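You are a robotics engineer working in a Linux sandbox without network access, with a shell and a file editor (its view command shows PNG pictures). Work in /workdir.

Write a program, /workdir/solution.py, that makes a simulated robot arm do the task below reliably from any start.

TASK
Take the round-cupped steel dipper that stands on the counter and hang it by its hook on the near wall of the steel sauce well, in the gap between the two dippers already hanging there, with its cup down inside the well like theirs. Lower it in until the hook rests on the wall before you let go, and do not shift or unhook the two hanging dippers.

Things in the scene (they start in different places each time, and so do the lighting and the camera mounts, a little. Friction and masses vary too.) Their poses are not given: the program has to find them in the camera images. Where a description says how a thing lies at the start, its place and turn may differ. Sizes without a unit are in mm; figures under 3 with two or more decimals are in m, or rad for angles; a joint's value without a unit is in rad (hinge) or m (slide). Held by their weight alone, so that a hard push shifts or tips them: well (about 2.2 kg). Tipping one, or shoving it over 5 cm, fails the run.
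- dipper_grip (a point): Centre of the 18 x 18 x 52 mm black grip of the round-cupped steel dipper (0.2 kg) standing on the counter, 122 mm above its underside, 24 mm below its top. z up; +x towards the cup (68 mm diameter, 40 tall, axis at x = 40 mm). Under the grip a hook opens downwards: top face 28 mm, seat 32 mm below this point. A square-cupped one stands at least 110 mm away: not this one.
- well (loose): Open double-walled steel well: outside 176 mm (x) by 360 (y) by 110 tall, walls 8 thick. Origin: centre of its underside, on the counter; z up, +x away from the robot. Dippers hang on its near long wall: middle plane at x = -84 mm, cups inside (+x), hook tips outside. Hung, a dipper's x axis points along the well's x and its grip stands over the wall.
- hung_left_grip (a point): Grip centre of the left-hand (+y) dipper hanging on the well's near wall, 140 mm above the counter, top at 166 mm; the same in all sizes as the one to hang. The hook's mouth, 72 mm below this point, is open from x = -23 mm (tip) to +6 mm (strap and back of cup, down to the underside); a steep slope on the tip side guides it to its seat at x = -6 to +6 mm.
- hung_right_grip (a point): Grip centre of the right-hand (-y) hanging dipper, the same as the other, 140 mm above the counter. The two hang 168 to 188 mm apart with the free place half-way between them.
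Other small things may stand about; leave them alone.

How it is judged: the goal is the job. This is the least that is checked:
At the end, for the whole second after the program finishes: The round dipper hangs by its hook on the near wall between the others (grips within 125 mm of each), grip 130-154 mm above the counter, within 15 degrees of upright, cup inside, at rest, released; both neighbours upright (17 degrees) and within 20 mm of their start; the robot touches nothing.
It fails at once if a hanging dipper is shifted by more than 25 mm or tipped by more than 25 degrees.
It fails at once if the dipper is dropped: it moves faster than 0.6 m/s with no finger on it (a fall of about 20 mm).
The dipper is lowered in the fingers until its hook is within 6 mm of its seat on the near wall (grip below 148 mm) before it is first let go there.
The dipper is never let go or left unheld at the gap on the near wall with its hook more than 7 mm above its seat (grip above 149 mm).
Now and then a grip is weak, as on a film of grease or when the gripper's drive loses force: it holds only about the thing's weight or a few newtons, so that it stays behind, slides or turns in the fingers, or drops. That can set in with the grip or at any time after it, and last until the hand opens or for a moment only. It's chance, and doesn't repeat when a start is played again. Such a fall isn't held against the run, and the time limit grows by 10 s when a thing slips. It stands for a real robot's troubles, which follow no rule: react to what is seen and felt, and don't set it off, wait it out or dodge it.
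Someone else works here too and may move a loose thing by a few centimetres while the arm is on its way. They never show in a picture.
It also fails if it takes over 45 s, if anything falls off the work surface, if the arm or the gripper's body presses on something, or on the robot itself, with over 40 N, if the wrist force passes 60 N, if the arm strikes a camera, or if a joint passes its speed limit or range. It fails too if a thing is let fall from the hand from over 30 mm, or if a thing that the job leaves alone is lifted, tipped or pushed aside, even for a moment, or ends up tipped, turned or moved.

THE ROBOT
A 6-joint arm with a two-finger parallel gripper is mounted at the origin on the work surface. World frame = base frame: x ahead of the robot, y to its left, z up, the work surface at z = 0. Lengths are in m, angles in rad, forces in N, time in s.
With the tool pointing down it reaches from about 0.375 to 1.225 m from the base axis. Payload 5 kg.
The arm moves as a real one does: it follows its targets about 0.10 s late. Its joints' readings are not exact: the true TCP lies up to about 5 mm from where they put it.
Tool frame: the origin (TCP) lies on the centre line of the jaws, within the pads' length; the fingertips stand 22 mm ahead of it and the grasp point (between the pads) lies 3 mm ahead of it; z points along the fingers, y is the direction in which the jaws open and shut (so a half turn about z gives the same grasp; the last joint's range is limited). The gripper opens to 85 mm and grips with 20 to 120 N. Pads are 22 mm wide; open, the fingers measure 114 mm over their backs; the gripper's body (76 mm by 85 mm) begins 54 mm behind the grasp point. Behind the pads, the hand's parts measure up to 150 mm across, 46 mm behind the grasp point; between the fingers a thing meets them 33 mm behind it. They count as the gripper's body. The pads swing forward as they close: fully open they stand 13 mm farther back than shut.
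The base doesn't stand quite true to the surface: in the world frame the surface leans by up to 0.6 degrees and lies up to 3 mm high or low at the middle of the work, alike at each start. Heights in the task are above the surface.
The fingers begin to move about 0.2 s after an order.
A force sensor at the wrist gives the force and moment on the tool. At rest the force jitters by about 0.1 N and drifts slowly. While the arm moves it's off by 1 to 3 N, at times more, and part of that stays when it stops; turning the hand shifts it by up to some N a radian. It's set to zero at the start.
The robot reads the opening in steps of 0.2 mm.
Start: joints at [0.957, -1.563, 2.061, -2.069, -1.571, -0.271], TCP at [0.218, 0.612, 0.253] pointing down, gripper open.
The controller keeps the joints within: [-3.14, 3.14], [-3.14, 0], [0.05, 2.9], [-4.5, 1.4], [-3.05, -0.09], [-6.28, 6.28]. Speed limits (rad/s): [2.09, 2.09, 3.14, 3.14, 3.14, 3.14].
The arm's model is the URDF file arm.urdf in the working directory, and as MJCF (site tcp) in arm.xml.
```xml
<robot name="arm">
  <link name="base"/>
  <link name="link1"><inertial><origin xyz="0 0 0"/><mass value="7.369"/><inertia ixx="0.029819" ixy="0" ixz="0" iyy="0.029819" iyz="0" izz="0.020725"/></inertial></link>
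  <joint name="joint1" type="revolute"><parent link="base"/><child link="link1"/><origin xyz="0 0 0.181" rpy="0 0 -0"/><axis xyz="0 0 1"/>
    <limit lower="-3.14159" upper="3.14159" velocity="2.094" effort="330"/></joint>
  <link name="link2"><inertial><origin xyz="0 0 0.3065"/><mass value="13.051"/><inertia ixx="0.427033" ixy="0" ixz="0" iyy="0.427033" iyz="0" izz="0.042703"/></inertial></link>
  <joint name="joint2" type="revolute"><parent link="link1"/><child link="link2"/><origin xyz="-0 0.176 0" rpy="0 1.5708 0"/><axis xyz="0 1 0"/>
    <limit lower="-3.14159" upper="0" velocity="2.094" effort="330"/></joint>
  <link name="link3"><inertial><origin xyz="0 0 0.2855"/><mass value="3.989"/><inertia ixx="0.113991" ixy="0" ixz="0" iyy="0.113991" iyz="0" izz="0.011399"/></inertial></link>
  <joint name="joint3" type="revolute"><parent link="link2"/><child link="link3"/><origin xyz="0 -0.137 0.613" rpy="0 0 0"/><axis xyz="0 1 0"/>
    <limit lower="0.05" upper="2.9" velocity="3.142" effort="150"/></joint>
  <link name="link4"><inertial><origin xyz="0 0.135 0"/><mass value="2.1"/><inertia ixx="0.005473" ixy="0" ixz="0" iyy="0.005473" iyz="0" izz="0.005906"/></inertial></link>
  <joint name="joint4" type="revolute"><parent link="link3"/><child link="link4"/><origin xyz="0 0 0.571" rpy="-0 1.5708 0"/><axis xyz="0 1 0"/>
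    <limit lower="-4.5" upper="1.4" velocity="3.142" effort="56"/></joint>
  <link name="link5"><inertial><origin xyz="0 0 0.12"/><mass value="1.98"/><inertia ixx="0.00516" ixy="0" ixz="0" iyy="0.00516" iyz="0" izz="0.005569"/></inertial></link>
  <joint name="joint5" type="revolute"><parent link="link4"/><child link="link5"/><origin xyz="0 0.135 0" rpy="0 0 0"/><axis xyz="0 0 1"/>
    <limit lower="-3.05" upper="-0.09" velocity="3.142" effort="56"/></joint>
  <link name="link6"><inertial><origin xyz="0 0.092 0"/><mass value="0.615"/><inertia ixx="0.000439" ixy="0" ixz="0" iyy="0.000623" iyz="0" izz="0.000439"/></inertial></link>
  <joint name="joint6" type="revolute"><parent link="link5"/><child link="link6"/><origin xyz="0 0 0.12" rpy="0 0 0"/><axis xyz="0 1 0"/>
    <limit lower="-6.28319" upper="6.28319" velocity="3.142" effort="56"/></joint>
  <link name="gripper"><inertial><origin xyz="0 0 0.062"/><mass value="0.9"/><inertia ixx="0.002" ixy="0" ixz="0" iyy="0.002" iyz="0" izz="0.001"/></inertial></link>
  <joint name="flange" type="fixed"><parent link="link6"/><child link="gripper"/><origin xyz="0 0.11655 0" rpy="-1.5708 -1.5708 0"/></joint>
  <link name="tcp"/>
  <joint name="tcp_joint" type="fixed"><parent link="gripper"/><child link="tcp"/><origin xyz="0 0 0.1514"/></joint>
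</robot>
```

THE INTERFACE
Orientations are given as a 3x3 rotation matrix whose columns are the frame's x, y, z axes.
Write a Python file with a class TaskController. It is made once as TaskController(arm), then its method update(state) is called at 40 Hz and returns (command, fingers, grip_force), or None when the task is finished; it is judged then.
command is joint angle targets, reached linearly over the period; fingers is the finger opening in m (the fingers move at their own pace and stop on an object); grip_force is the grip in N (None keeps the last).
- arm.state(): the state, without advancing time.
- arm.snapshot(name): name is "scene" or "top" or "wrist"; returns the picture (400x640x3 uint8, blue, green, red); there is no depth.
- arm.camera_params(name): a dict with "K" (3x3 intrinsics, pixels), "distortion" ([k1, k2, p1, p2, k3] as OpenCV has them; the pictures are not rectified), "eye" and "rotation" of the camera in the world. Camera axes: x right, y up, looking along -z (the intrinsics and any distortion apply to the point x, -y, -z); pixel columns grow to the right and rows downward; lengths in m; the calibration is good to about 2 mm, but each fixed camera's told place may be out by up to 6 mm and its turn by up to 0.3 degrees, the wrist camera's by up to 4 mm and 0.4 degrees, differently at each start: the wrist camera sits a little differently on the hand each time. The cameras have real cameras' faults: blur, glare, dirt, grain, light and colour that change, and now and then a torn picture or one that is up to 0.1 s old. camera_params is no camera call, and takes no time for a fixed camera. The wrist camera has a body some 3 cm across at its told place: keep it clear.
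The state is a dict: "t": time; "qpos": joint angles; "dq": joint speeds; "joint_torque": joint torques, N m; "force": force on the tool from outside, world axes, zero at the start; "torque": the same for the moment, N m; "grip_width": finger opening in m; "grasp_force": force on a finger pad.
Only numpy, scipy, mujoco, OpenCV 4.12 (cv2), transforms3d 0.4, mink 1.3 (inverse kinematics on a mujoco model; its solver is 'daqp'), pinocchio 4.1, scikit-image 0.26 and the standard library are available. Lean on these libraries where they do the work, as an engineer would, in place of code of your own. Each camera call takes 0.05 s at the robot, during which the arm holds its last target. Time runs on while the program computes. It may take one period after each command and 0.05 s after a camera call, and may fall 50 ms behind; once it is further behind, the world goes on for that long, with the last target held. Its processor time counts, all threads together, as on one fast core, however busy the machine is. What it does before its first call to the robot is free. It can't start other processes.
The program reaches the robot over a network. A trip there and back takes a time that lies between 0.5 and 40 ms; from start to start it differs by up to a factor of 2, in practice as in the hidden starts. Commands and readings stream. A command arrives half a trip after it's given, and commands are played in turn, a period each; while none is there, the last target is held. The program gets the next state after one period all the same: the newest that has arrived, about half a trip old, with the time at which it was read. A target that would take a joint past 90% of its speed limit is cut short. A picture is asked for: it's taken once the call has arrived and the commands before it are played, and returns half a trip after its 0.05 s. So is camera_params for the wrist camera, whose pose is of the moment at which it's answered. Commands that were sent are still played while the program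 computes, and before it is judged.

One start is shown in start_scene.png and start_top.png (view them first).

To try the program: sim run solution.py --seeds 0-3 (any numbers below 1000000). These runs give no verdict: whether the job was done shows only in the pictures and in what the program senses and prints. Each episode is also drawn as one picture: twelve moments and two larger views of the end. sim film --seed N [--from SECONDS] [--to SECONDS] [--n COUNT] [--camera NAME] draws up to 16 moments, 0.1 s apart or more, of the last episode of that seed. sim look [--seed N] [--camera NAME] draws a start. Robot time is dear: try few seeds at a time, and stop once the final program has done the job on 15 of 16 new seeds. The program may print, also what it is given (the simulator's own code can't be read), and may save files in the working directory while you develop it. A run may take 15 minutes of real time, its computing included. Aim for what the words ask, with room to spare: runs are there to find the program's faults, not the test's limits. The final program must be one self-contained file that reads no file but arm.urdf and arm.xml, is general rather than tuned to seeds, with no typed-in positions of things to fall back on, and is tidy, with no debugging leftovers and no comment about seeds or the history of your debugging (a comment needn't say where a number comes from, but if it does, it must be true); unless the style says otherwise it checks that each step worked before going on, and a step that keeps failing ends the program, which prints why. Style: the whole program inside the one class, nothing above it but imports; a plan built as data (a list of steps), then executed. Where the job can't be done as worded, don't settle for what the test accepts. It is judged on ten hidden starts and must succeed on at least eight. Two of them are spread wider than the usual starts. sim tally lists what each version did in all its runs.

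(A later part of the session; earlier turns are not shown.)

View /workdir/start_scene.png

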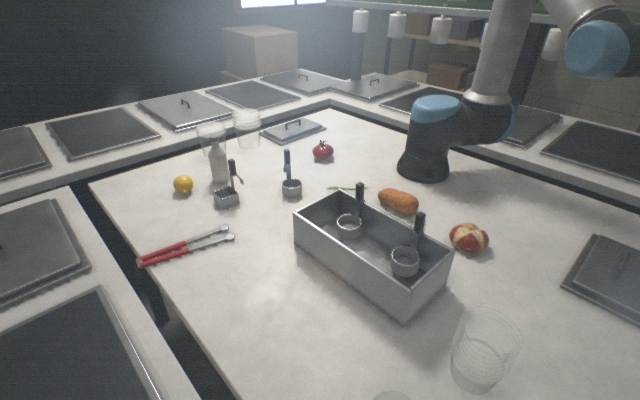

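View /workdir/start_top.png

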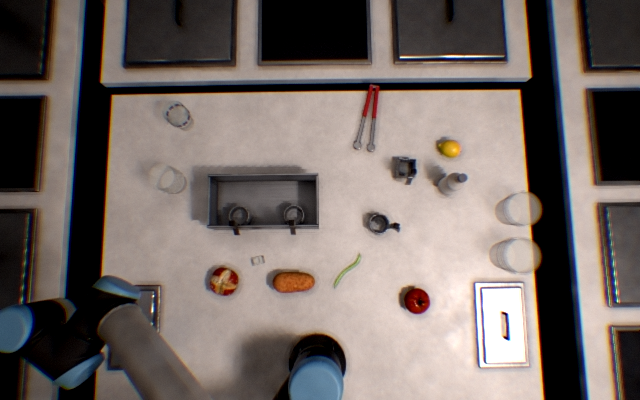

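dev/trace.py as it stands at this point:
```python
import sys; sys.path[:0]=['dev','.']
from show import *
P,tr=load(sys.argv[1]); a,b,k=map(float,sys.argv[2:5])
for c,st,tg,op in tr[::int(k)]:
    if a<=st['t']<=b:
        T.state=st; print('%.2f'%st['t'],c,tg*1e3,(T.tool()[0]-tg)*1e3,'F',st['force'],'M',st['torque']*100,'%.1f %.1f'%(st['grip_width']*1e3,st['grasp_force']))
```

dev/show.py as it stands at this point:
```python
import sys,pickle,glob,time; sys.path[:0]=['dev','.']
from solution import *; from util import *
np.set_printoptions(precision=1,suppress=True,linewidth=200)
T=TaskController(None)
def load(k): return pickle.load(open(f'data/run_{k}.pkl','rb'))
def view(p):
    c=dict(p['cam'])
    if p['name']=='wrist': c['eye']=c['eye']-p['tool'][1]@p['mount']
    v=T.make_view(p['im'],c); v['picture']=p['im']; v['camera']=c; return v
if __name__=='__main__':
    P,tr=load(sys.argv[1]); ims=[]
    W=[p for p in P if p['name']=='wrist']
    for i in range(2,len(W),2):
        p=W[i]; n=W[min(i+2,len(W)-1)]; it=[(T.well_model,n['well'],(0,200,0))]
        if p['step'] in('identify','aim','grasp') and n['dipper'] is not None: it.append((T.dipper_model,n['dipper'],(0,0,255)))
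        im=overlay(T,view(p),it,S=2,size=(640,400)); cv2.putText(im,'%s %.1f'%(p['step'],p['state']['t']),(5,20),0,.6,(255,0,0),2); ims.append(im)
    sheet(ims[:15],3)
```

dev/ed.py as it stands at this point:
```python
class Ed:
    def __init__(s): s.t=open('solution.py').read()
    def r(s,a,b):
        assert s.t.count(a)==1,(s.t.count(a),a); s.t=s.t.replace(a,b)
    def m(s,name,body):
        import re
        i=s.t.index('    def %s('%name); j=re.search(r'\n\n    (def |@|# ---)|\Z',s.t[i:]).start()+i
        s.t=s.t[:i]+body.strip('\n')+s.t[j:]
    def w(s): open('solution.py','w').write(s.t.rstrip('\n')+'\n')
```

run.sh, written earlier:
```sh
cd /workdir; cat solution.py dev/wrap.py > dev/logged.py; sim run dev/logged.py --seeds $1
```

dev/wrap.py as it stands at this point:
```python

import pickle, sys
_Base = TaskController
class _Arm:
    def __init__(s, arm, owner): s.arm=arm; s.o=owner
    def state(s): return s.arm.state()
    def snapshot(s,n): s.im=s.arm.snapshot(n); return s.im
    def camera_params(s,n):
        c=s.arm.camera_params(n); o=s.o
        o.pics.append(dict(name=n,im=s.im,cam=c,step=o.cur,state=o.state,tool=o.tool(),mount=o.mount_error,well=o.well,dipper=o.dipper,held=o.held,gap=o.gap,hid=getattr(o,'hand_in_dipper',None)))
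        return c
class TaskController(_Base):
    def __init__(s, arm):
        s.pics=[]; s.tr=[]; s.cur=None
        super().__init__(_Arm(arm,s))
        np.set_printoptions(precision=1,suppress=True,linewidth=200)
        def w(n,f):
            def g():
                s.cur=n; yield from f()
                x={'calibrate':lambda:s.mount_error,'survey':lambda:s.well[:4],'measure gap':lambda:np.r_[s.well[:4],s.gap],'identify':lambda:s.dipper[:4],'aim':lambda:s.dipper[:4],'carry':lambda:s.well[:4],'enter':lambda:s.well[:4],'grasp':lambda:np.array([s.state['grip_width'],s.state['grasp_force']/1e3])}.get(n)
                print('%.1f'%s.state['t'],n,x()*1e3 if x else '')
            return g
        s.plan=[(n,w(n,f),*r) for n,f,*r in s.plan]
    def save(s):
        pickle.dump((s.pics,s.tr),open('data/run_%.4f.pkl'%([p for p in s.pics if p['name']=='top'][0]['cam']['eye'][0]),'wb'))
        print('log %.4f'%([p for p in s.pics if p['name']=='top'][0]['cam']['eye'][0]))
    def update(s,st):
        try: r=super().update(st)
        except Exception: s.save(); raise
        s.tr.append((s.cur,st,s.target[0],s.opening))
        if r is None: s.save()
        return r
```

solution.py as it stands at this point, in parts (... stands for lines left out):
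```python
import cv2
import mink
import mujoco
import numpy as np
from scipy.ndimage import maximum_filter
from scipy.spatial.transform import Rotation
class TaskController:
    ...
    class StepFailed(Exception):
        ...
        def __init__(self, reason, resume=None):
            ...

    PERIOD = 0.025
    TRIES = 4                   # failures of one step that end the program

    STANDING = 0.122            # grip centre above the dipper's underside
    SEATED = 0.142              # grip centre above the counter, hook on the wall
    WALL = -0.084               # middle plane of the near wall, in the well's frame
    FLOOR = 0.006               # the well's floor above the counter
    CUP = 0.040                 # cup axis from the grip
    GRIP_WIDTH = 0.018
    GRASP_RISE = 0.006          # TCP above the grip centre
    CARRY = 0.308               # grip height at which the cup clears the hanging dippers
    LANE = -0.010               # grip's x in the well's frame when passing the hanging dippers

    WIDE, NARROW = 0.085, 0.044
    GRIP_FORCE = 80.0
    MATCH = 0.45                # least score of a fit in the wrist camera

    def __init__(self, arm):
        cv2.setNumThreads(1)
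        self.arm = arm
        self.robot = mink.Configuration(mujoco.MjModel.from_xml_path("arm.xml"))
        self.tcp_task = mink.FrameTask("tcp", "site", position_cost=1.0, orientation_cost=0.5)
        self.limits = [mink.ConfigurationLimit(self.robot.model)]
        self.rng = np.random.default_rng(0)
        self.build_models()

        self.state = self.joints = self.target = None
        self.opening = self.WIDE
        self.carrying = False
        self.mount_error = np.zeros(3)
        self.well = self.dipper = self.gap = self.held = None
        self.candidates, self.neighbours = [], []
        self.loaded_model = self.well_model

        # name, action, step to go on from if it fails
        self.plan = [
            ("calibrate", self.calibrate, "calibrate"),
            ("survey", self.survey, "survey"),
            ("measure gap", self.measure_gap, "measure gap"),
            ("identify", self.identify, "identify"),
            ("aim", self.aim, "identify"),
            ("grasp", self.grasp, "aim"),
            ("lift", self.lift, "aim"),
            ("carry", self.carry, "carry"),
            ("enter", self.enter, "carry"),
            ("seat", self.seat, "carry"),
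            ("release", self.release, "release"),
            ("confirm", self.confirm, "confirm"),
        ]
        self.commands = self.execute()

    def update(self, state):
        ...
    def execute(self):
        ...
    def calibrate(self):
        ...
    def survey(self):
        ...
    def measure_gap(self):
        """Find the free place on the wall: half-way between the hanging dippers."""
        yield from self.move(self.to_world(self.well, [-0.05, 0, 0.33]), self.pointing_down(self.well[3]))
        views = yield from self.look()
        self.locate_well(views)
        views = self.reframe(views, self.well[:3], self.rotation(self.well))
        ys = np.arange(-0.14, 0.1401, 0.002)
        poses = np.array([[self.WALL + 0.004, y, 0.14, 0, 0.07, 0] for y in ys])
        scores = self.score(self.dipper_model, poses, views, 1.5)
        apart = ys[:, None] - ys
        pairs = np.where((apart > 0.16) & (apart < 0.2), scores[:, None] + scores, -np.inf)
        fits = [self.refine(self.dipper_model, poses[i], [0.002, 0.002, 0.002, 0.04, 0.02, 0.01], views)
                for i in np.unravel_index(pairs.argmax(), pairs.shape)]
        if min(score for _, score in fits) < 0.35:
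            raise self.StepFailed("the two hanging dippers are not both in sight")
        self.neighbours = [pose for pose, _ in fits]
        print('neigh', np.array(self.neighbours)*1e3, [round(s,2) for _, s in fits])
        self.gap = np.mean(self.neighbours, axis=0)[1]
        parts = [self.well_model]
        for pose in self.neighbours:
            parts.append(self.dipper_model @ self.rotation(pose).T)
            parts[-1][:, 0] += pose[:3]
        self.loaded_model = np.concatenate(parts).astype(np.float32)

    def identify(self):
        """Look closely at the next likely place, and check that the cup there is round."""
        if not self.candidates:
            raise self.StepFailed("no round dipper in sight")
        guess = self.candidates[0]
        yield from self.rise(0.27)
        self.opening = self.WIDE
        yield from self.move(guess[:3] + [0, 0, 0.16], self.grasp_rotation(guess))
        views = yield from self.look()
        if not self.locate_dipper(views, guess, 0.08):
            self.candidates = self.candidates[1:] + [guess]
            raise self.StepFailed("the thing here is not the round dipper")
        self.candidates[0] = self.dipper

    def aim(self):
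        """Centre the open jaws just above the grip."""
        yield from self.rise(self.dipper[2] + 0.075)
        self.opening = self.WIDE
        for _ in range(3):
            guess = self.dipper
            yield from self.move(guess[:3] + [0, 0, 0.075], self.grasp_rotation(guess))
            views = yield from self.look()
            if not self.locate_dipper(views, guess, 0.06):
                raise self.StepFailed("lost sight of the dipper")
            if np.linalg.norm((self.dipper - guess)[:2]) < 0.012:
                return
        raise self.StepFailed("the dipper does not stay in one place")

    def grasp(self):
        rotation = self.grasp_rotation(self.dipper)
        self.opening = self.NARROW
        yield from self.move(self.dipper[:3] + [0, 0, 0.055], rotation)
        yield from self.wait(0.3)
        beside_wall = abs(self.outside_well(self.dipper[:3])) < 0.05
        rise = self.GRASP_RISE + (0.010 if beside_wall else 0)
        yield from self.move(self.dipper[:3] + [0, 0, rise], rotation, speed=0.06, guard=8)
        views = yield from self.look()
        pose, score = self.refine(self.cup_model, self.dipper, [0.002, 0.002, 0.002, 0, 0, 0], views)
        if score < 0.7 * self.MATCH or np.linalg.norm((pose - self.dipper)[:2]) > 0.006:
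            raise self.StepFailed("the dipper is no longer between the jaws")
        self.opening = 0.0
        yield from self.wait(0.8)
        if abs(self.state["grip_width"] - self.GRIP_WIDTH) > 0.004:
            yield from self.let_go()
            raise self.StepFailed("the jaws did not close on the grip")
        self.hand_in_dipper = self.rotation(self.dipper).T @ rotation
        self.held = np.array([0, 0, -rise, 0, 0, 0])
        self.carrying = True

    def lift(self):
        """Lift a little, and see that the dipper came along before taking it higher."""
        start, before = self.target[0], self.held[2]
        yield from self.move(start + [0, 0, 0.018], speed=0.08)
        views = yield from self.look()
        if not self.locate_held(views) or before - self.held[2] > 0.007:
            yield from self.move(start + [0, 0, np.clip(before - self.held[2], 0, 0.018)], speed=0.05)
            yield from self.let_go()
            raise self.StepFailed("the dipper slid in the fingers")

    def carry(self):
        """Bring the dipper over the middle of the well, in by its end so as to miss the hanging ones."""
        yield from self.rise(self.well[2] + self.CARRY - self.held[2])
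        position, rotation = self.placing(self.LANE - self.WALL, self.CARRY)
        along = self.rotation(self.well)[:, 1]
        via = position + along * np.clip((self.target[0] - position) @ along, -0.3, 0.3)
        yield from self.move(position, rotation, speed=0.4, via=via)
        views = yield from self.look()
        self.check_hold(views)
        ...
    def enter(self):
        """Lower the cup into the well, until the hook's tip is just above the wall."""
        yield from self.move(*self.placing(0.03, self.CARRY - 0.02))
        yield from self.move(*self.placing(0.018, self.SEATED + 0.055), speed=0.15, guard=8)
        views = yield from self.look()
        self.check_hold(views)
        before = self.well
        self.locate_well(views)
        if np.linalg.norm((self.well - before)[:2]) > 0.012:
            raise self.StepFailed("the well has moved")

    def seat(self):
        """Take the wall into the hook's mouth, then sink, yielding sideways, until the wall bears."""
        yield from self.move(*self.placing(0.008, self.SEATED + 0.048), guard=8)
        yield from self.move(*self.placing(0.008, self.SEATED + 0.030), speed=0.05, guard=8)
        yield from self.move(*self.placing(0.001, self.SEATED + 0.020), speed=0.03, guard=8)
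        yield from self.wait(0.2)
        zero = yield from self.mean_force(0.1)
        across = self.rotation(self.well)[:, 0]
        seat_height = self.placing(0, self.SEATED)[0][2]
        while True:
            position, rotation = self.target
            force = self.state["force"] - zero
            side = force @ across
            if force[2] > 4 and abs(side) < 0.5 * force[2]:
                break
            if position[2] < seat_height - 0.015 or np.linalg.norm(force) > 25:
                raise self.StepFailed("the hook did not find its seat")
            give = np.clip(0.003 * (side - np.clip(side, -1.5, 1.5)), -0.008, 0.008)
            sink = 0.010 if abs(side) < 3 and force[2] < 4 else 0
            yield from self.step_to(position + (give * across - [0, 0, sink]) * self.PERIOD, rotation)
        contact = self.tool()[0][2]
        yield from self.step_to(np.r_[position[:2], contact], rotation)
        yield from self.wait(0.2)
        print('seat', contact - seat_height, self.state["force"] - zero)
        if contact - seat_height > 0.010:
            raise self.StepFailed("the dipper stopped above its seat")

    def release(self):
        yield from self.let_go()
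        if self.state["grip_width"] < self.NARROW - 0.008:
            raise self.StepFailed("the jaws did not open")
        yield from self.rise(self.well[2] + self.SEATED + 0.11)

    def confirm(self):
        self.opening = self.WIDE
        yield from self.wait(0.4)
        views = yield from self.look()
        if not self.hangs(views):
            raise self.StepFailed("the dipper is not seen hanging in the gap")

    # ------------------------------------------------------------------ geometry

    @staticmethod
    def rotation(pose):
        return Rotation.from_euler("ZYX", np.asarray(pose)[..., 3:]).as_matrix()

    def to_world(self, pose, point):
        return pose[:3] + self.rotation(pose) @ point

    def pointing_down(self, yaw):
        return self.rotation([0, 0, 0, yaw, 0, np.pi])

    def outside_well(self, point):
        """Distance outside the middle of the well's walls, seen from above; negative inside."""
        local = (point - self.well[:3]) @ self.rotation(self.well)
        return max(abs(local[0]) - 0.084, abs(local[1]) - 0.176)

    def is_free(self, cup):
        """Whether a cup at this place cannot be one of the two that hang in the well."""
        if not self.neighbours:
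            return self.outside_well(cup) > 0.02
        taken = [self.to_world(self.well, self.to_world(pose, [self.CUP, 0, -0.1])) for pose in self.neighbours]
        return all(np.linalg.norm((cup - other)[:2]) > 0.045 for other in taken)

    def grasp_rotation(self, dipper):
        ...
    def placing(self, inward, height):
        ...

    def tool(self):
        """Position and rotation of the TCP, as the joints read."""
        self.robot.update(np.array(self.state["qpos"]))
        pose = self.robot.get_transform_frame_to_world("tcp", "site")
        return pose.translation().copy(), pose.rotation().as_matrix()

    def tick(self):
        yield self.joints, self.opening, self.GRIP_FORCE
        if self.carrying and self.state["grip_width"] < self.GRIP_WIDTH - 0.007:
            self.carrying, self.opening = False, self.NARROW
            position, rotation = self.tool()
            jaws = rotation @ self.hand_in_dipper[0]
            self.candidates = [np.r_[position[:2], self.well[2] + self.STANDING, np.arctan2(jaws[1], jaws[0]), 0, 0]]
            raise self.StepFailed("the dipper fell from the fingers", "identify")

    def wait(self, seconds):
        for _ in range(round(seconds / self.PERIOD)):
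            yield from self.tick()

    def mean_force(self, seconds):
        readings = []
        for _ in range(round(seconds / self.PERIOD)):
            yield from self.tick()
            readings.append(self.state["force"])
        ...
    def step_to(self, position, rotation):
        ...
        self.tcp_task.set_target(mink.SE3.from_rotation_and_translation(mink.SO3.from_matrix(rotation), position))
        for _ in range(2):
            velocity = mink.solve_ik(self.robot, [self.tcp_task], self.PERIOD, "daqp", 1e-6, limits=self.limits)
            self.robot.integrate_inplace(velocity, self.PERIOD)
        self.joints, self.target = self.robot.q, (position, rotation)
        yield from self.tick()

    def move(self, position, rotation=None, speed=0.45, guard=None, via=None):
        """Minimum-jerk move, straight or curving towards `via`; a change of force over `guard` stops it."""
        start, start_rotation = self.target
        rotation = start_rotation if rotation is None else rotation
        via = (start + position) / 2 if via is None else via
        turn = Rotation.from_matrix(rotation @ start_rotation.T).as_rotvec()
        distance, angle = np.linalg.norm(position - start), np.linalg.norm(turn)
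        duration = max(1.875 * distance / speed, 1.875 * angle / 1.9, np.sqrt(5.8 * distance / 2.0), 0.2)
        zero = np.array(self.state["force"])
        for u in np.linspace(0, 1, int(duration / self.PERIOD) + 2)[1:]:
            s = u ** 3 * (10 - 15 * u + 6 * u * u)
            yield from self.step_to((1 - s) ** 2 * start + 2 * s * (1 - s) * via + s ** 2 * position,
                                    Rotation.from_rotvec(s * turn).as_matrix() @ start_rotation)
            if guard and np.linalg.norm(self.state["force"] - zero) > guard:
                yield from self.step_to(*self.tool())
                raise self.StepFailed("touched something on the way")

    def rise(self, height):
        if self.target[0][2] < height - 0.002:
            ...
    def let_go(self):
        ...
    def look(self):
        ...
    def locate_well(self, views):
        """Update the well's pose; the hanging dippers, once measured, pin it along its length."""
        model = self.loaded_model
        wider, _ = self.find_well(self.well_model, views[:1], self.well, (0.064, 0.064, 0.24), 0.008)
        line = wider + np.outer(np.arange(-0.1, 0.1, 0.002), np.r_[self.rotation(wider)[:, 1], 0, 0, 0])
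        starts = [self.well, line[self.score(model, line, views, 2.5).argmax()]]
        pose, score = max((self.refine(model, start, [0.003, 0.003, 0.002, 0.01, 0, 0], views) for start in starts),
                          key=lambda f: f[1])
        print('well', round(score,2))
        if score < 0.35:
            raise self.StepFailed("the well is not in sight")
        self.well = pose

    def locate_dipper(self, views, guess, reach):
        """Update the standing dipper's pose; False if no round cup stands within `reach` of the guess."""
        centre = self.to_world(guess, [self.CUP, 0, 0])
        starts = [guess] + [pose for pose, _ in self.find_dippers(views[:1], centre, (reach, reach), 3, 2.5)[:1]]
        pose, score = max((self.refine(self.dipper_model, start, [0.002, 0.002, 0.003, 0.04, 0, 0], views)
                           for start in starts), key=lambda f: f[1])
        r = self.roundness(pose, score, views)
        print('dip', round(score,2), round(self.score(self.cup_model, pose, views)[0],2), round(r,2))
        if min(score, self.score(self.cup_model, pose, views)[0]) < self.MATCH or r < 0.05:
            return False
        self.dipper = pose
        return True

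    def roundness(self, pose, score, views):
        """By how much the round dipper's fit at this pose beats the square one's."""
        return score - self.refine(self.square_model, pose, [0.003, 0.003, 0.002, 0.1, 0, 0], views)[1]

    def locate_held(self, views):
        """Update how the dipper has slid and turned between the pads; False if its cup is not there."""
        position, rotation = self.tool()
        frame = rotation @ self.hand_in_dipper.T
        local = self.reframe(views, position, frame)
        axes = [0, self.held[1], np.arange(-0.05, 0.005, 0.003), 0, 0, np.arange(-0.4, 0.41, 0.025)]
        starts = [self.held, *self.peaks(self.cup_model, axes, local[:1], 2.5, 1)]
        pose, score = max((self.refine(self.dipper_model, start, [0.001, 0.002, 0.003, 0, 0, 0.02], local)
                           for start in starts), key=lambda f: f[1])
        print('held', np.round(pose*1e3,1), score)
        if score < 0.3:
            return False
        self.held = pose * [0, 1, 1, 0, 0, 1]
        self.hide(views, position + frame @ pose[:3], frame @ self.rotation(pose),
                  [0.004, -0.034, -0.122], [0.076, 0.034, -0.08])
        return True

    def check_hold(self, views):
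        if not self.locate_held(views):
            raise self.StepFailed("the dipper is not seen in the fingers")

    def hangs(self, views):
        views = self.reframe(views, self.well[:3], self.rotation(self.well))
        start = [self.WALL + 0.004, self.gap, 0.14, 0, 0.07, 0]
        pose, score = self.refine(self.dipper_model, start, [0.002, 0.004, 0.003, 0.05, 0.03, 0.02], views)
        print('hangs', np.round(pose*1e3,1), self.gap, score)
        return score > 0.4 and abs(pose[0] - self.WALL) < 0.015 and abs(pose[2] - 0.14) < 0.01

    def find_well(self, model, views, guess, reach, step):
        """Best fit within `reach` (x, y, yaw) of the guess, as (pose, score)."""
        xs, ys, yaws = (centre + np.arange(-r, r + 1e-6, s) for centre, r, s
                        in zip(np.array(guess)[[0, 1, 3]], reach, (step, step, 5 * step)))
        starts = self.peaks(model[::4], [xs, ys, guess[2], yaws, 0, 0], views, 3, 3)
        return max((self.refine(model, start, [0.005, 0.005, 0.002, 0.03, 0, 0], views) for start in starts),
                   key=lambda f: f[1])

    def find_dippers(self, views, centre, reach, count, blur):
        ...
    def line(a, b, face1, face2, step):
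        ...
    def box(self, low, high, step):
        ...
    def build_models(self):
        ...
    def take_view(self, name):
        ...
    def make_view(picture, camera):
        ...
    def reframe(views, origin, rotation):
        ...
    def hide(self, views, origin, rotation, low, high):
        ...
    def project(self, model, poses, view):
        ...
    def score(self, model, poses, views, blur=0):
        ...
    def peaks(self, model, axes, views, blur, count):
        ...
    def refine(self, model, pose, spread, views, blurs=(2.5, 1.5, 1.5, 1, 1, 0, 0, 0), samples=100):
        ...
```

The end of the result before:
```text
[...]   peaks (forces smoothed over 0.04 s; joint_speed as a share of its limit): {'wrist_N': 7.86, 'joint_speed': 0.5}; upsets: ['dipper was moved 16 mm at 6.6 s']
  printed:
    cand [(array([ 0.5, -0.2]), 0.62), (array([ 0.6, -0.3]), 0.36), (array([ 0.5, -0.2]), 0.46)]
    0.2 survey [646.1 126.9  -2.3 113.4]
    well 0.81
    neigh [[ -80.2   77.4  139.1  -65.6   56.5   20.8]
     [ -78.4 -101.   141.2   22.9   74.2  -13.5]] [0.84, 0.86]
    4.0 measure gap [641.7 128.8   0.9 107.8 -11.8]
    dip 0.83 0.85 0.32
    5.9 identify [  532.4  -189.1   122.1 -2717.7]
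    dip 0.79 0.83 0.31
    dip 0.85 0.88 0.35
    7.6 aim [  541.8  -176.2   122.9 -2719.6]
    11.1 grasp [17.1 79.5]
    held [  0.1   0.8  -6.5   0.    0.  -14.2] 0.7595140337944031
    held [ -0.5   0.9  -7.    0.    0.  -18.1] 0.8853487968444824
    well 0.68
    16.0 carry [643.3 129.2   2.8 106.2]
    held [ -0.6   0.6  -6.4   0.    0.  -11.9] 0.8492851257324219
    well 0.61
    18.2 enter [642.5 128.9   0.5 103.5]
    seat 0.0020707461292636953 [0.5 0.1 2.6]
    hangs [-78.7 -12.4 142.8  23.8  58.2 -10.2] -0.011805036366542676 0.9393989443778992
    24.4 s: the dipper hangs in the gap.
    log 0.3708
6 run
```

```bash
cd /workdir; python3 dev/trace.py 0.3747 10.3 13 2; python3 dev/show.py 0.3747
```

View /workdir/m.png

```text
10.40 grasp [ 596.2 -355.3  122.9] [ 0. -0.  0.] F [ 0.6 -0.3 -0.1] M [-0.8 -2.8 -1.5] 44.1 0.0
10.45 grasp [ 596.2 -355.3  122.9] [ 0.  0. -0.] F [ 0.7 -0.2 -0.1] M [-0.9 -2.9 -2.4] 44.1 0.0
10.50 grasp [ 596.2 -355.3  122.9] [-0.  0. -0.] F [ 0.6 -0.1  0. ] M [-0.2 -2.9 -1.5] 44.1 0.0
10.55 grasp [ 596.2 -355.3  122.9] [ 0. -0.  0.] F [ 0.6 -0.2  0. ] M [-0.4 -3.3 -1.6] 44.1 0.0
10.60 grasp [ 596.2 -355.3  122.9] [ 0. -0.  0.] F [ 0.5 -0.3 -0.2] M [-0.5 -3.2 -2. ] 38.2 0.0
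10.65 grasp [ 596.2 -355.3  122.9] [0. 0. 0.] F [ 0.6 -0.2 -0.2] M [-0.9 -3.1 -1.7] 30.8 0.0
10.70 grasp [ 596.2 -355.3  122.9] [ 0. -0. -0.] F [ 0.5 -0.4 -0. ] M [-0.7 -3.  -1.5] 23.2 0.0
10.75 grasp [ 596.2 -355.3  122.9] [ 0.1 -0.   0.1] F [1.2 3.2 6.9] M [110.7   3.6   3.8] 17.1 79.0
10.80 grasp [ 596.2 -355.3  122.9] [ 0.2 -0.2  0.3] F [ 0.4 -0.2  4.7] M [37.5 -2.2 -1.3] 17.1 77.9
10.85 grasp [ 596.2 -355.3  122.9] [ 0.2 -0.2  0.3] F [ 0.6 -0.   4.5] M [40.7 -4.9 -1.2] 17.1 77.9
10.90 grasp [ 596.2 -355.3  122.9] [ 0.2 -0.2  0.3] F [ 0.4 -0.1  4.4] M [41.3 -5.2 -1.6] 17.1 77.9
10.95 grasp [ 596.2 -355.3  122.9] [ 0.2 -0.1  0.3] F [1.1 0.4 4.4] M [ 54.3 -23.8  -6.4] 17.1 78.3
11.00 grasp [ 596.2 -355.3  122.9] [ 0.2 -0.1  0.3] F [1.2 1.1 3.2] M [ 66.2 -22.4  -4. ] 17.3 57.7
11.05 grasp [ 596.2 -355.3  122.9] [ 0.2 -0.1  0.2] F [0.9 0.2 1.6] M [ 32.9 -12.1  -3.1] 17.9 14.5
11.10 grasp [ 596.2 -355.3  122.9] [ 0.1 -0.   0.1] F [0.8 0.2 0.9] M [ 27.  -12.3  -3.8] 17.9 11.1
11.15 lift [ 596.2 -355.3  123. ] [ 0.1 -0.   0. ] F [0.8 0.  0.8] M [ 24.9 -11.1  -3.4] 17.9 10.6
11.20 lift [ 596.2 -355.3  123.7] [ 0.1 -0.  -0.7] F [0.8 0.1 0.9] M [ 24.1 -11.8  -3.3] 17.9 10.6
11.25 lift [ 596.2 -355.3  125.7] [ 0.   0.  -2.6] F [ 0.7  0.1 -0.2] M [ 19.8 -10.3  -3.8] 17.9 10.4
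11.30 lift [ 596.2 -355.3  129. ] [-0.1  0.1 -5.4] F [ 0.5  0.1 -1.6] M [-1.5 -4.8 -2.4] 17.9 10.2
11.35 lift [ 596.2 -355.3  132.9] [-0.2  0.1 -7.8] F [ 0.8 -0.4 -1.9] M [-8.4 -4.5 -2.8] 17.9 10.2
11.40 lift [ 596.2 -355.3  136.6] [-0.2  0.1 -8.8] F [ 0.2 -0.1 -1.8] M [-5.5 -0.4 -1. ] 17.9 10.1
11.45 lift [ 596.2 -355.3  139.3] [-0.1  0.1 -8. ] F [ 0.1 -0.2 -0.8] M [-2.  -2.2 -1.3] 17.9 9.6
11.50 lift [ 596.2 -355.3  140.7] [-0.1  0.1 -5.8] F [ 0.   0.  -0.7] M [ 3.2 -0.  -0.1] 17.9 8.5
11.55 lift [ 596.2 -355.3  140.9] [ 0.  -0.  -3.1] F [ 0.6 -0.2  0.2] M [10.  -4.1 -2.6] 17.9 7.6
11.60 lift [ 596.2 -355.3  140.9] [ 0.1 -0.1 -1.2] F [0.4 0.5 0.1] M [11.2 -3.3 -2. ] 17.9 7.2
11.65 lift [ 596.2 -355.3  140.9] [ 0.1 -0.  -0.3] F [ 0.7  0.1 -0.3] M [12.5 -2.9 -1.1] 17.9 9.8
11.70 lift [ 596.2 -355.3  140.9] [ 0.  -0.  -0.1] F [ 0.5  0.1 -0.5] M [ 8.4 -3.  -1.6] 17.9 10.3
11.75 lift [ 596.2 -355.3  140.9] [ 0.  0. -0.] F [ 0.1 -0.4 -0.6] M [-0.1 -2.8 -1.1] 17.9 10.4
11.80 lift [ 596.2 -355.3  140.9] [-0.  0. -0.] F [ 0.2 -0.5 -0.5] M [-1.9 -2.7 -1.8] 17.9 10.4
11.85 lift [ 596.2 -355.3  140.9] [-0.  0. -0.] F [ 0.2 -0.4 -0.4] M [-2.6 -2.7 -0.3] 17.9 10.4
12.01 lift [ 596.2 -355.3  140.6] [-0.   0.   0.3] F [ 0.3 -0.2 -0.5] M [-1.  -3.5 -1.4] 17.9 10.4
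12.06 lift [ 596.2 -355.3  138.9] [-0.  0.  2.] F [ 0.2 -0.4  0.3] M [-5.3 -1.  -0.5] 17.9 10.5
12.11 lift [ 596.2 -355.3  136.6] [ 0.1 -0.1  4. ] F [ 0.6 -0.7  1.7] M [-3.8 -1.2 -1. ] 17.9 10.7
12.16 lift [ 596.2 -355.3  134.9] [ 0.2 -0.1  4.5] F [ 0.3 -0.7  1.8] M [ 3.  -0.8 -0. ] 17.9 11.1
12.21 lift [ 596.2 -355.3  134.5] [ 0.1 -0.1  3.1] F [ 0.8 -0.5  1.6] M [ 4.8 -2.7 -1.6] 17.9 11.9
12.26 lift [ 596.2 -355.3  134.5] [ 0.  -0.1  1.4] F [ 0.4 -0.6  1. ] M [-2.  -1.6 -1.1] 17.9 12.5
12.31 lift [ 596.2 -355.3  134.5] [-0.  -0.   0.5] F [ 0.2 -0.8  0.9] M [-6.9  0.4 -0.1] 17.9 12.9
12.36 lift [ 596.2 -355.3  134.5] [ 0.  -0.   0.2] F [ 0.  -0.8  1. ] M [-0.9  0.2  0.2] 17.9 13.1
12.41 lift [ 596.2 -355.3  134.5] [ 0.  -0.1  0.1] F [ 0.1 -0.9  1.2] M [1.4 0.1 0. ] 17.9 13.1
12.46 lift [ 596.2 -355.3  134.5] [ 0.  -0.   0.1] F [ 0.3 -0.3 -0. ] M [-0.6 -0.9 -0.2] 20.1 0.0
12.51 lift [ 596.2 -355.3  134.5] [ 0. -0.  0.] F [ 0.  -0.3  0. ] M [-0.8 -1.1  0.4] 27.4 0.0
12.56 lift [ 596.2 -355.3  134.5] [-0.  0. -0.] F [ 0.1 -0.3  0. ] M [-0.1  0.8 -0. ] 34.8 0.0
12.61 lift [ 596.2 -355.3  134.5] [-0.  0. -0.] F [ 0.2 -0.2 -0. ] M [-0.8  0.2 -0.1] 42.4 0.0
12.66 lift [ 596.2 -355.3  134.5] [-0. -0.  0.] F [ 0.1 -0.4  0.2] M [-1.2 -0.1  0.1] 43.9 0.0
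12.71 lift [ 596.2 -355.3  134.5] [ 0. -0.  0.] F [-0.  -0.4 -0.1] M [-1.8  0.1 -0. ] 44.1 0.0
12.76 lift [ 596.2 -355.3  134.5] [0. 0. 0.] F [ 0.3 -0.4  0. ] M [-1.2  0.  -0.1] 44.1 0.0
12.81 lift [ 596.2 -355.3  134.5] [-0. -0. -0.] F [ 0.1 -0.3  0.1] M [-1.  -0.1  0.9] 44.1 0.0
12.86 aim [ 596.2 -355.3  135.3] [-0.   0.  -0.8] F [ 0.1 -0.5 -0. ] M [-1.   0.3  0.3] 44.1 0.0
12.91 aim [ 596.2 -355.3  139.6] [-0.  0. -5.] F [ 0.3 -0.4 -0.6] M [-1.8 -1.1  0.8] 44.1 0.0
12.96 aim [ 596.2 -355.3  148.3] [ -0.1   0.1 -12.8] F [ 0.4 -0.8 -1.6] M [-1.4 -2.  -1. ] 44.1 0.0
```

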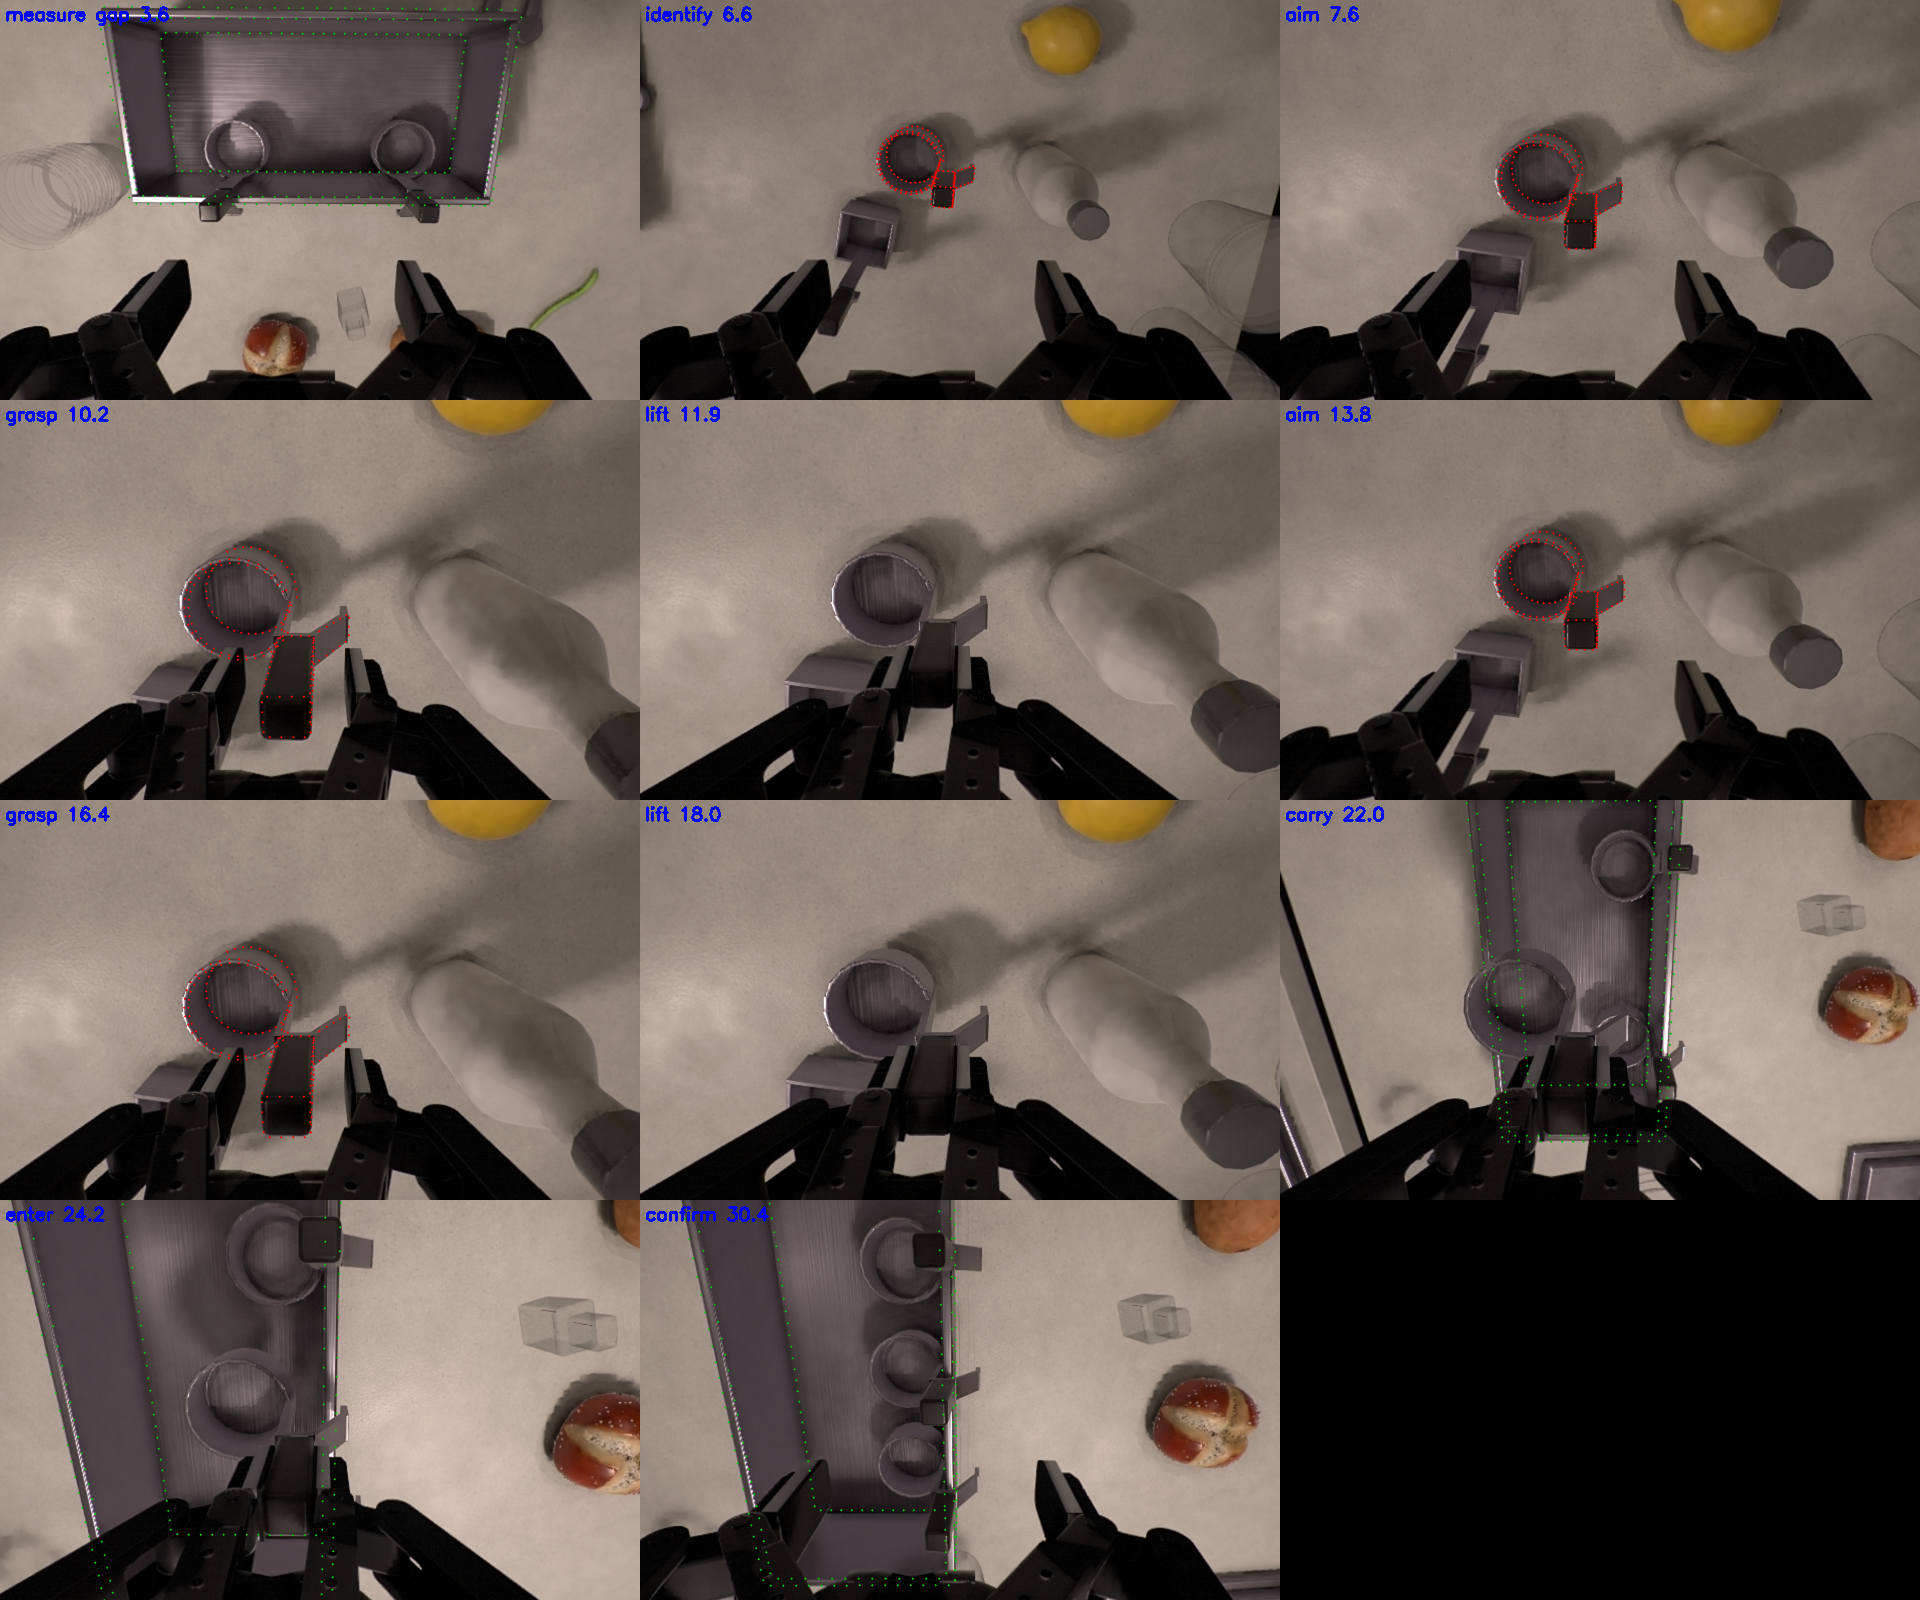

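```bash
cd /workdir; cat > dev/e3.py <<'E'
from ed import Ed
import re
e=Ed()
e.t=re.sub(r"\n +print\('(cand|neigh|well|dip|held|hangs|seat)'.*","",e.t)
e.r('''    FLOOR = 0.006               # the well's floor above the counter
''','')
e.r("    GRASP_RISE = 0.006 ","    GRASP_RISE = 0.008 ")
e.r('''    WIDE, NARROW = 0.085, 0.044
    GRIP_FORCE = 80.0
''','''    WIDE, NARROW = 0.085, 0.044
    GRIP_FORCE, MOST_FORCE = 80.0, 120.0
''')
e.r('''        self.opening = self.WIDE
        self.carrying = False
''','''        self.opening, self.grip_force = self.WIDE, self.GRIP_FORCE
        self.carrying = self.weak = False
''')
e.r('''        self.well = self.dipper = self.gap = self.held = None
''','''        self.well = self.dipper = None      # poses in the world
        self.gap = None                     # y of the free place in the well's frame
        self.hand_in_dipper = None          # the tool's rotation in the frame of a squarely held dipper
        self.held = None                    # the dipper's pose about the TCP, in that frame
''')
e.r('''("confirm", self.confirm, "confirm")''','''("confirm", self.confirm, "identify")''')
e.r("if not self.locate_dipper(views, guess, 0.08):","if not self.locate_dipper(views, guess, 0.12):")
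e.r('''"the thing here is not the round dipper"''','''"no upright round dipper here"''')
e.m('grasp','''
    def grasp(self):
        """Come down over the grip, see that it is still there, and close on it."""
        aimed, rotation = self.dipper, self.grasp_rotation(self.dipper)
        above_seat = np.r_[self.to_world(aimed, [0, 0, -0.032])[:2], aimed[2]]
        beside_wall = abs(self.outside_well(aimed[:3])) < 0.05 and aimed[2] < self.well[2] + 0.134
        rise = self.GRASP_RISE + (0.008 if beside_wall else 0)
        self.opening = self.NARROW
        yield from self.move(above_seat + [0, 0, 0.055], rotation)
        yield from self.wait(0.3)
        yield from self.move(above_seat + [0, 0, rise], speed=0.06, guard=7)
        views = yield from self.look()
        if not self.locate_dipper(views, aimed, 0.04) or np.linalg.norm((self.dipper - aimed)[:2]) > 0.006:
            raise self.StepFailed("the dipper is no longer between the jaws")
        self.opening = 0.0
        yield from self.wait(0.7)
        if abs(self.state["grip_width"] - self.GRIP_WIDTH) > 0.004 or self.state["grasp_force"] < self.GRIP_FORCE / 2:
            yield from self.let_go()
            raise self.StepFailed("the jaws did not close firmly on the grip")
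        self.hand_in_dipper = self.rotation(aimed * [0, 0, 0, 1, 0, 0]).T @ rotation
        self.held = np.array([0, 0, self.dipper[2] - self.target[0][2], 0, 0, 0])
        self.carrying = True
''')
e.m('lift','''
    def lift(self):
        """Lift a little, see that the dipper came along, and go on up; put it back if the grip gives."""
        start, before = self.target[0], self.held[2]
        yield from self.move(start + [0, 0, 0.018], speed=0.08, until=lambda: self.weak)
        views = yield from self.look()
        firm = not self.weak and self.locate_held(views) and before - self.held[2] < 0.006
        if firm:
            top = np.r_[start[:2], self.well[2] + self.CARRY - self.held[2]]
            yield from self.move(top, speed=0.35, until=lambda: self.weak)
        if self.weak or not firm:
            yield from self.put_back(start)
            raise self.StepFailed("the grip gave")
''')
e.r('''        yield from self.move(*self.placing(0.03, self.CARRY - 0.02))
        yield from self.move(*self.placing(0.018, self.SEATED + 0.055), speed=0.15, guard=8)
''','''        yield from self.move(*self.placing(0.02, self.CARRY - 0.01))
        yield from self.move(*self.placing(0.010, self.SEATED + 0.052), speed=0.15, guard=8)
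''')
e.m('seat','''
    def seat(self):
        """Sink with the wall in the hook's mouth, yielding to sideways force, until the wall bears."""
        height, shift = self.SEATED + 0.052, 0.0
        yield from self.move(*self.placing(0.008, height), speed=0.03, guard=8)
        yield from self.wait(0.15)
        zero = yield from self.mean_force(0.1)
        across = self.rotation(self.well)[:, 0]
        bearing = 0
        for _ in range(round(7 / self.PERIOD)):
            force = self.state["force"] - zero
            side, up = force @ across, force[2]
            bearing = bearing + 1 if up > 3 and abs(side) < max(1.5, 0.3 * up) else 0
            if bearing == 2 or height < self.SEATED - 0.007:
                break
            if np.linalg.norm(force) > 30:
                raise self.StepFailed("the dipper is jammed")
            shift += np.clip(0.004 * (side - np.clip(side, -1.2, 1.2)), -0.010, 0.010) * self.PERIOD
            if abs(side) < 3 and up < 3:
                height -= np.interp(height - self.SEATED, [0.008, 0.022], [0.008, 0.03]) * self.PERIOD
            inward = np.interp(height - self.SEATED, [0.018, 0.034], [0.0, 0.008])
            yield from self.step_to(*self.placing(inward + shift, height))
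        else:
            raise self.StepFailed("the hook does not reach its seat")
        yield from self.step_to(np.r_[self.target[0][:2], self.tool()[0][2]], self.target[1])
        views = yield from self.look()
        self.check_hold(views)
        above = self.tool()[0][2] - self.placing(0, self.SEATED)[0][2]
        unloaded = (self.state["force"] - zero)[2] > 1
        if above > (0.009 if unloaded else 0.004) or above < -0.012:
            raise self.StepFailed("the hook is not on its seat")
''')
e.m('confirm','''
    def confirm(self):
        """See that the dipper hangs at the gap, on the wall and upright."""
        self.opening = self.WIDE
        for _ in range(2):
            yield from self.wait(0.3)
            views = yield from self.look()
            pose, score = self.refine(self.dipper_model, self.hanging(self.gap), [0.002, 0.004, 0.003, 0.05, 0.03, 0.02],
                                      self.reframe(views, self.well[:3], self.rotation(self.well)))
            if score > self.MATCH and np.all(abs(pose - self.hanging(self.gap)) < [0.01, 0.02, 0.01, 0.3, 0.15, 0.15]):
                return
        self.expect_below_hand()
        raise self.StepFailed("the dipper is not seen hanging in the gap")
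''')
i=e.t.index("    def hangs("); j=e.t.index("    def find_well("); e.t=e.t[:i]+e.t[j:]
e.r("np.array([[self.WALL + 0.004, y, 0.14, 0, 0.07, 0] for y in ys])","np.array([self.hanging(y) for y in ys])")
e.r('''    def is_free(''','''    def hanging(self, y):
        """Pose in the well's frame of a dipper left to hang: it leans in until its cup meets the wall."""
        return np.array([self.WALL + 0.004, y, 0.14, 0, 0.065, 0])

    def is_free(''')
e.m('tick','''
    def tick(self):
        """One period, watching the grip while the dipper is carried."""
        yield self.joints, self.opening, self.grip_force
        if not self.carrying:
            return
        if self.state["grip_width"] < self.GRIP_WIDTH - 0.007:
            self.expect_below_hand()
            yield from self.let_go()
            raise self.StepFailed("the dipper fell from the fingers", "identify")
        if self.state["grasp_force"] < self.GRIP_FORCE / 2:
            self.weak, self.grip_force = True, self.MOST_FORCE
''')
e.r("speed=0.45, guard=None, via=None):","speed=0.45, via=None, guard=None, until=None):")
e.r('''"""Minimum-jerk move, straight or curving towards `via`; a change of force over `guard` stops it."""''',
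'''"""Minimum-jerk move, straight or curving towards `via`.

        It fails on a change of force over `guard`, and ends early once `until()` holds.
        """''')
e.r("angle / 1.9","angle / 1.6")
e.r('''                raise self.StepFailed("touched something on the way")
''','''                raise self.StepFailed("touched something on the way")
            if until and until():
                return
''')
e.m('let_go','''
    def put_back(self, position):
        """Lower the dipper to where it was picked up, slowly over as far as it can have slid, and let go."""
        if self.target[0][2] > position[2] + 0.045:
            yield from self.move(position + [0, 0, 0.04], speed=0.3)
            yield from self.wait(0.15)
        zero = self.state["force"][2]
        while self.target[0][2] > position[2] and self.state["force"][2] - zero < 5:
            yield from self.step_to(self.target[0] - [0, 0, 0.025 * self.PERIOD], self.target[1])
        yield from self.step_to(*self.tool())
        yield from self.let_go()

    def let_go(self):
        self.carrying = self.weak = False
        self.opening, self.grip_force = self.NARROW, self.GRIP_FORCE
        yield from self.wait(0.6)
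''')
e.m('locate_dipper','''
    def locate_dipper(self, views, guess, reach):
        """Update the dipper's pose; False if no round one stands or hangs within `reach` of the guess."""
        centre = self.to_world(guess, [self.CUP, 0, 0])
        starts = [guess] + [pose for pose, _ in self.find_dippers(views[:1], centre, (reach, reach), 3, 2.5)[:2]]
        hung = self.hanging(self.gap)
        hung = np.r_[self.to_world(self.well, hung[:3]), self.well[3], hung[4:]]
        if np.linalg.norm((hung - guess)[:2]) < reach:
            starts.append(hung)
        pose, score = max((self.refine(self.dipper_model, start, [0.002, 0.002, 0.003, 0.04, 0, 0], views)
                           for start in starts), key=lambda f: f[1])
        cup_score = self.score(self.cup_model, pose, views)[0]
        if min(score, cup_score) < self.MATCH or self.roundness(pose, score, views) < 0.05:
            return False
        self.dipper = pose
        return True

    def expect_below_hand(self):
        """Make the spot under the hand the place to search for a dipper that has left it."""
        position, rotation = self.tool()
        jaws = rotation @ self.hand_in_dipper[0]
        self.candidates = [np.r_[position[:2], self.well[2] + self.STANDING, np.arctan2(jaws[1], jaws[0]), 0, 0]]
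''')
e.r('''        if score < 0.35:
            raise self.StepFailed("the well is not''','''        if score < 0.3:
            raise self.StepFailed("the well is not''')
e.r('''        if score < 0.3:
            return False''','''        if score < 0.35:
            return False''')
e.w()
s=open('dev/wrap.py').read()
s=s.replace("'grasp':lambda","'seat':lambda:np.r_[s.tool()[0][2]-s.placing(0,s.SEATED)[0][2],(s.tool()[0]-s.placing(0,s.SEATED)[0])@s.rotation(s.well)[:,0],s.held[[1,2,5]]],'lift':lambda:s.held[[1,2,5]],'grasp':lambda")
s=s.replace("s.state['grasp_force']/1e3])","s.state['grasp_force']/1e3,s.held[2]])")
s=s.replace("print('%.1f'%s.state['t'],n,x()*1e3 if x else '')","s.txt.append('%.1f %s %s'%(s.state['t'],n,x()*1e3 if x and n in('seat','lift','grasp') else '')+('(%.2f)'%s.best if s.best else '')); s.best=0")
s=s.replace("s.pics=[];","s.pics=[]; s.txt=[]; s.best=0;").replace("    def save(s):\n","""    def refine(s,*a,**k):
        r=super().refine(*a,**k); s.best=max(s.best,r[1]); return r
    def save(s):
        print('; '.join(s.txt)); g=[st['grasp_force'] for c,st,_,_ in s.tr if c in('lift','carry','enter','seat')]; print('pad force min',min(g or [0]))
""")
open('dev/wrap.py','w').write(s)
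E
PYTHONPATH=dev python3 dev/e3.py; sh dev/run.sh 9-12 | grep -v drawn
python3 - <<'E'
import sys; sys.path[:0]=['dev','.']
from show import *
P,tr=load('0.3747'); W=[p for p in P if p['name']=='wrist']
A=0;b=0
for i,u,v in [(4,448,220),(6,518,258),(10,606,323)]:
    c=view(W[i])['camera']; x=cv2.undistortPoints(np.array([[[u,v]]],float),c['K'],c['distortion'])[0,0]; d=c['rotation']@[x[0],-x[1],-1]; d/=np.linalg.norm(d); M=np.eye(3)-np.outer(d,d); A=A+M; b=b+M@c['eye']
print('bottle cap',np.linalg.solve(A,b)*1e3)
E
```

```text
seed 9: ran (35.06 s, 2.47 s of it while the program computed)
  peaks (forces smoothed over 0.04 s; joint_speed as a share of its limit): {'wrist_N': 2.39, 'joint_speed': 0.53}; upsets: ['dipper was moved 22 mm at 6.7 s']
  printed:
    10.4 s: grasp failed: the dipper is no longer between the jaws
    18.0 s: grasp failed: the dipper is no longer between the jaws
    25.7 s: grasp failed: the dipper is no longer between the jaws
    33.5 s: grasp failed: the dipper is no longer between the jaws
    Giving up: grasp keeps failing.
    0.1 calibrate (1.30); 0.2 survey (0.83); 3.8 measure gap (0.80); 6.0 identify (0.91); 7.8 aim (0.87); 15.5 aim (0.88); 23.2 aim (0.90); 30.9 aim (0.89)
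    pad force min 0
    log 0.3856
seed 10: ran (32.71 s, 2.51 s of it while the program computed)
  peaks (forces smoothed over 0.04 s; joint_speed as a share of its limit): {'wrist_N': 2.38, 'joint_speed': 0.68}
  printed:
    9.6 s: grasp failed: the dipper is no longer between the jaws
    16.7 s: grasp failed: the dipper is no longer between the jaws
    23.9 s: grasp failed: the dipper is no longer between the jaws
    31.2 s: grasp failed: the dipper is no longer between the jaws
    Giving up: grasp keeps failing.
    0.1 calibrate (1.32); 0.2 survey (0.69); 4.2 measure gap (0.85); 6.0 identify (0.81); 7.0 aim (0.75); 14.2 aim (0.85); 21.4 aim (0.86); 28.6 aim (0.85)
    pad force min 0
    log 0.3672
seed 11: ran (23.48 s, 1.58 s of it while the program computed)
  peaks (forces smoothed over 0.04 s; joint_speed as a share of its limit): {'wrist_N': 6.82, 'joint_speed': 0.5}
  printed:
    22.0 s: the dipper hangs in the gap.
    0.1 calibrate (1.29); 0.2 survey (0.68); 3.2 measure gap (0.84); 5.3 identify (0.90); 6.4 aim (0.90); 9.8 grasp [17.1 78.7 -8.5](0.82); 11.7 lift [ 0.2 -7.3  0.2](0.77); 13.9 carry (0.85); 16.2 enter (0.81); 20.1 seat [  0.7   0.    0.5 -13.5 -12.7](0.82); 21.4 release ; 22.0 confirm (0.83)
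    pad force min 17.955664694309235
    log 0.3822
seed 12: ran (30.45 s, 2.09 s of it while the program computed)
  peaks (forces smoothed over 0.04 s; joint_speed as a share of its limit): {'wrist_N': 23.76, 'joint_speed': 0.7}
  printed:
    19.3 s: seat failed: the hook is not on its seat
    29.0 s: the dipper hangs in the gap.
    0.1 calibrate (1.34); 0.2 survey (0.74); 3.7 measure gap (0.89); 5.6 identify (0.96); 6.7 aim (0.92); 10.2 grasp [17.1 78.4 -8.2](0.80); 11.9 lift [ 1.6 -6.1 -8.2](0.86); 13.4 carry (0.93); 15.8 enter (0.91); 21.1 carry (0.91); 23.4 enter (0.91); 27.1 seat [ 3.2  0.   1.7 -5.8 -9. ](0.84); 28.4 release ; 29.0 confirm (0.88)
    pad force min 77.96775698661804
    log 0.3793
4 run
bottle cap [ 582.2 -464.2  159.5]
```

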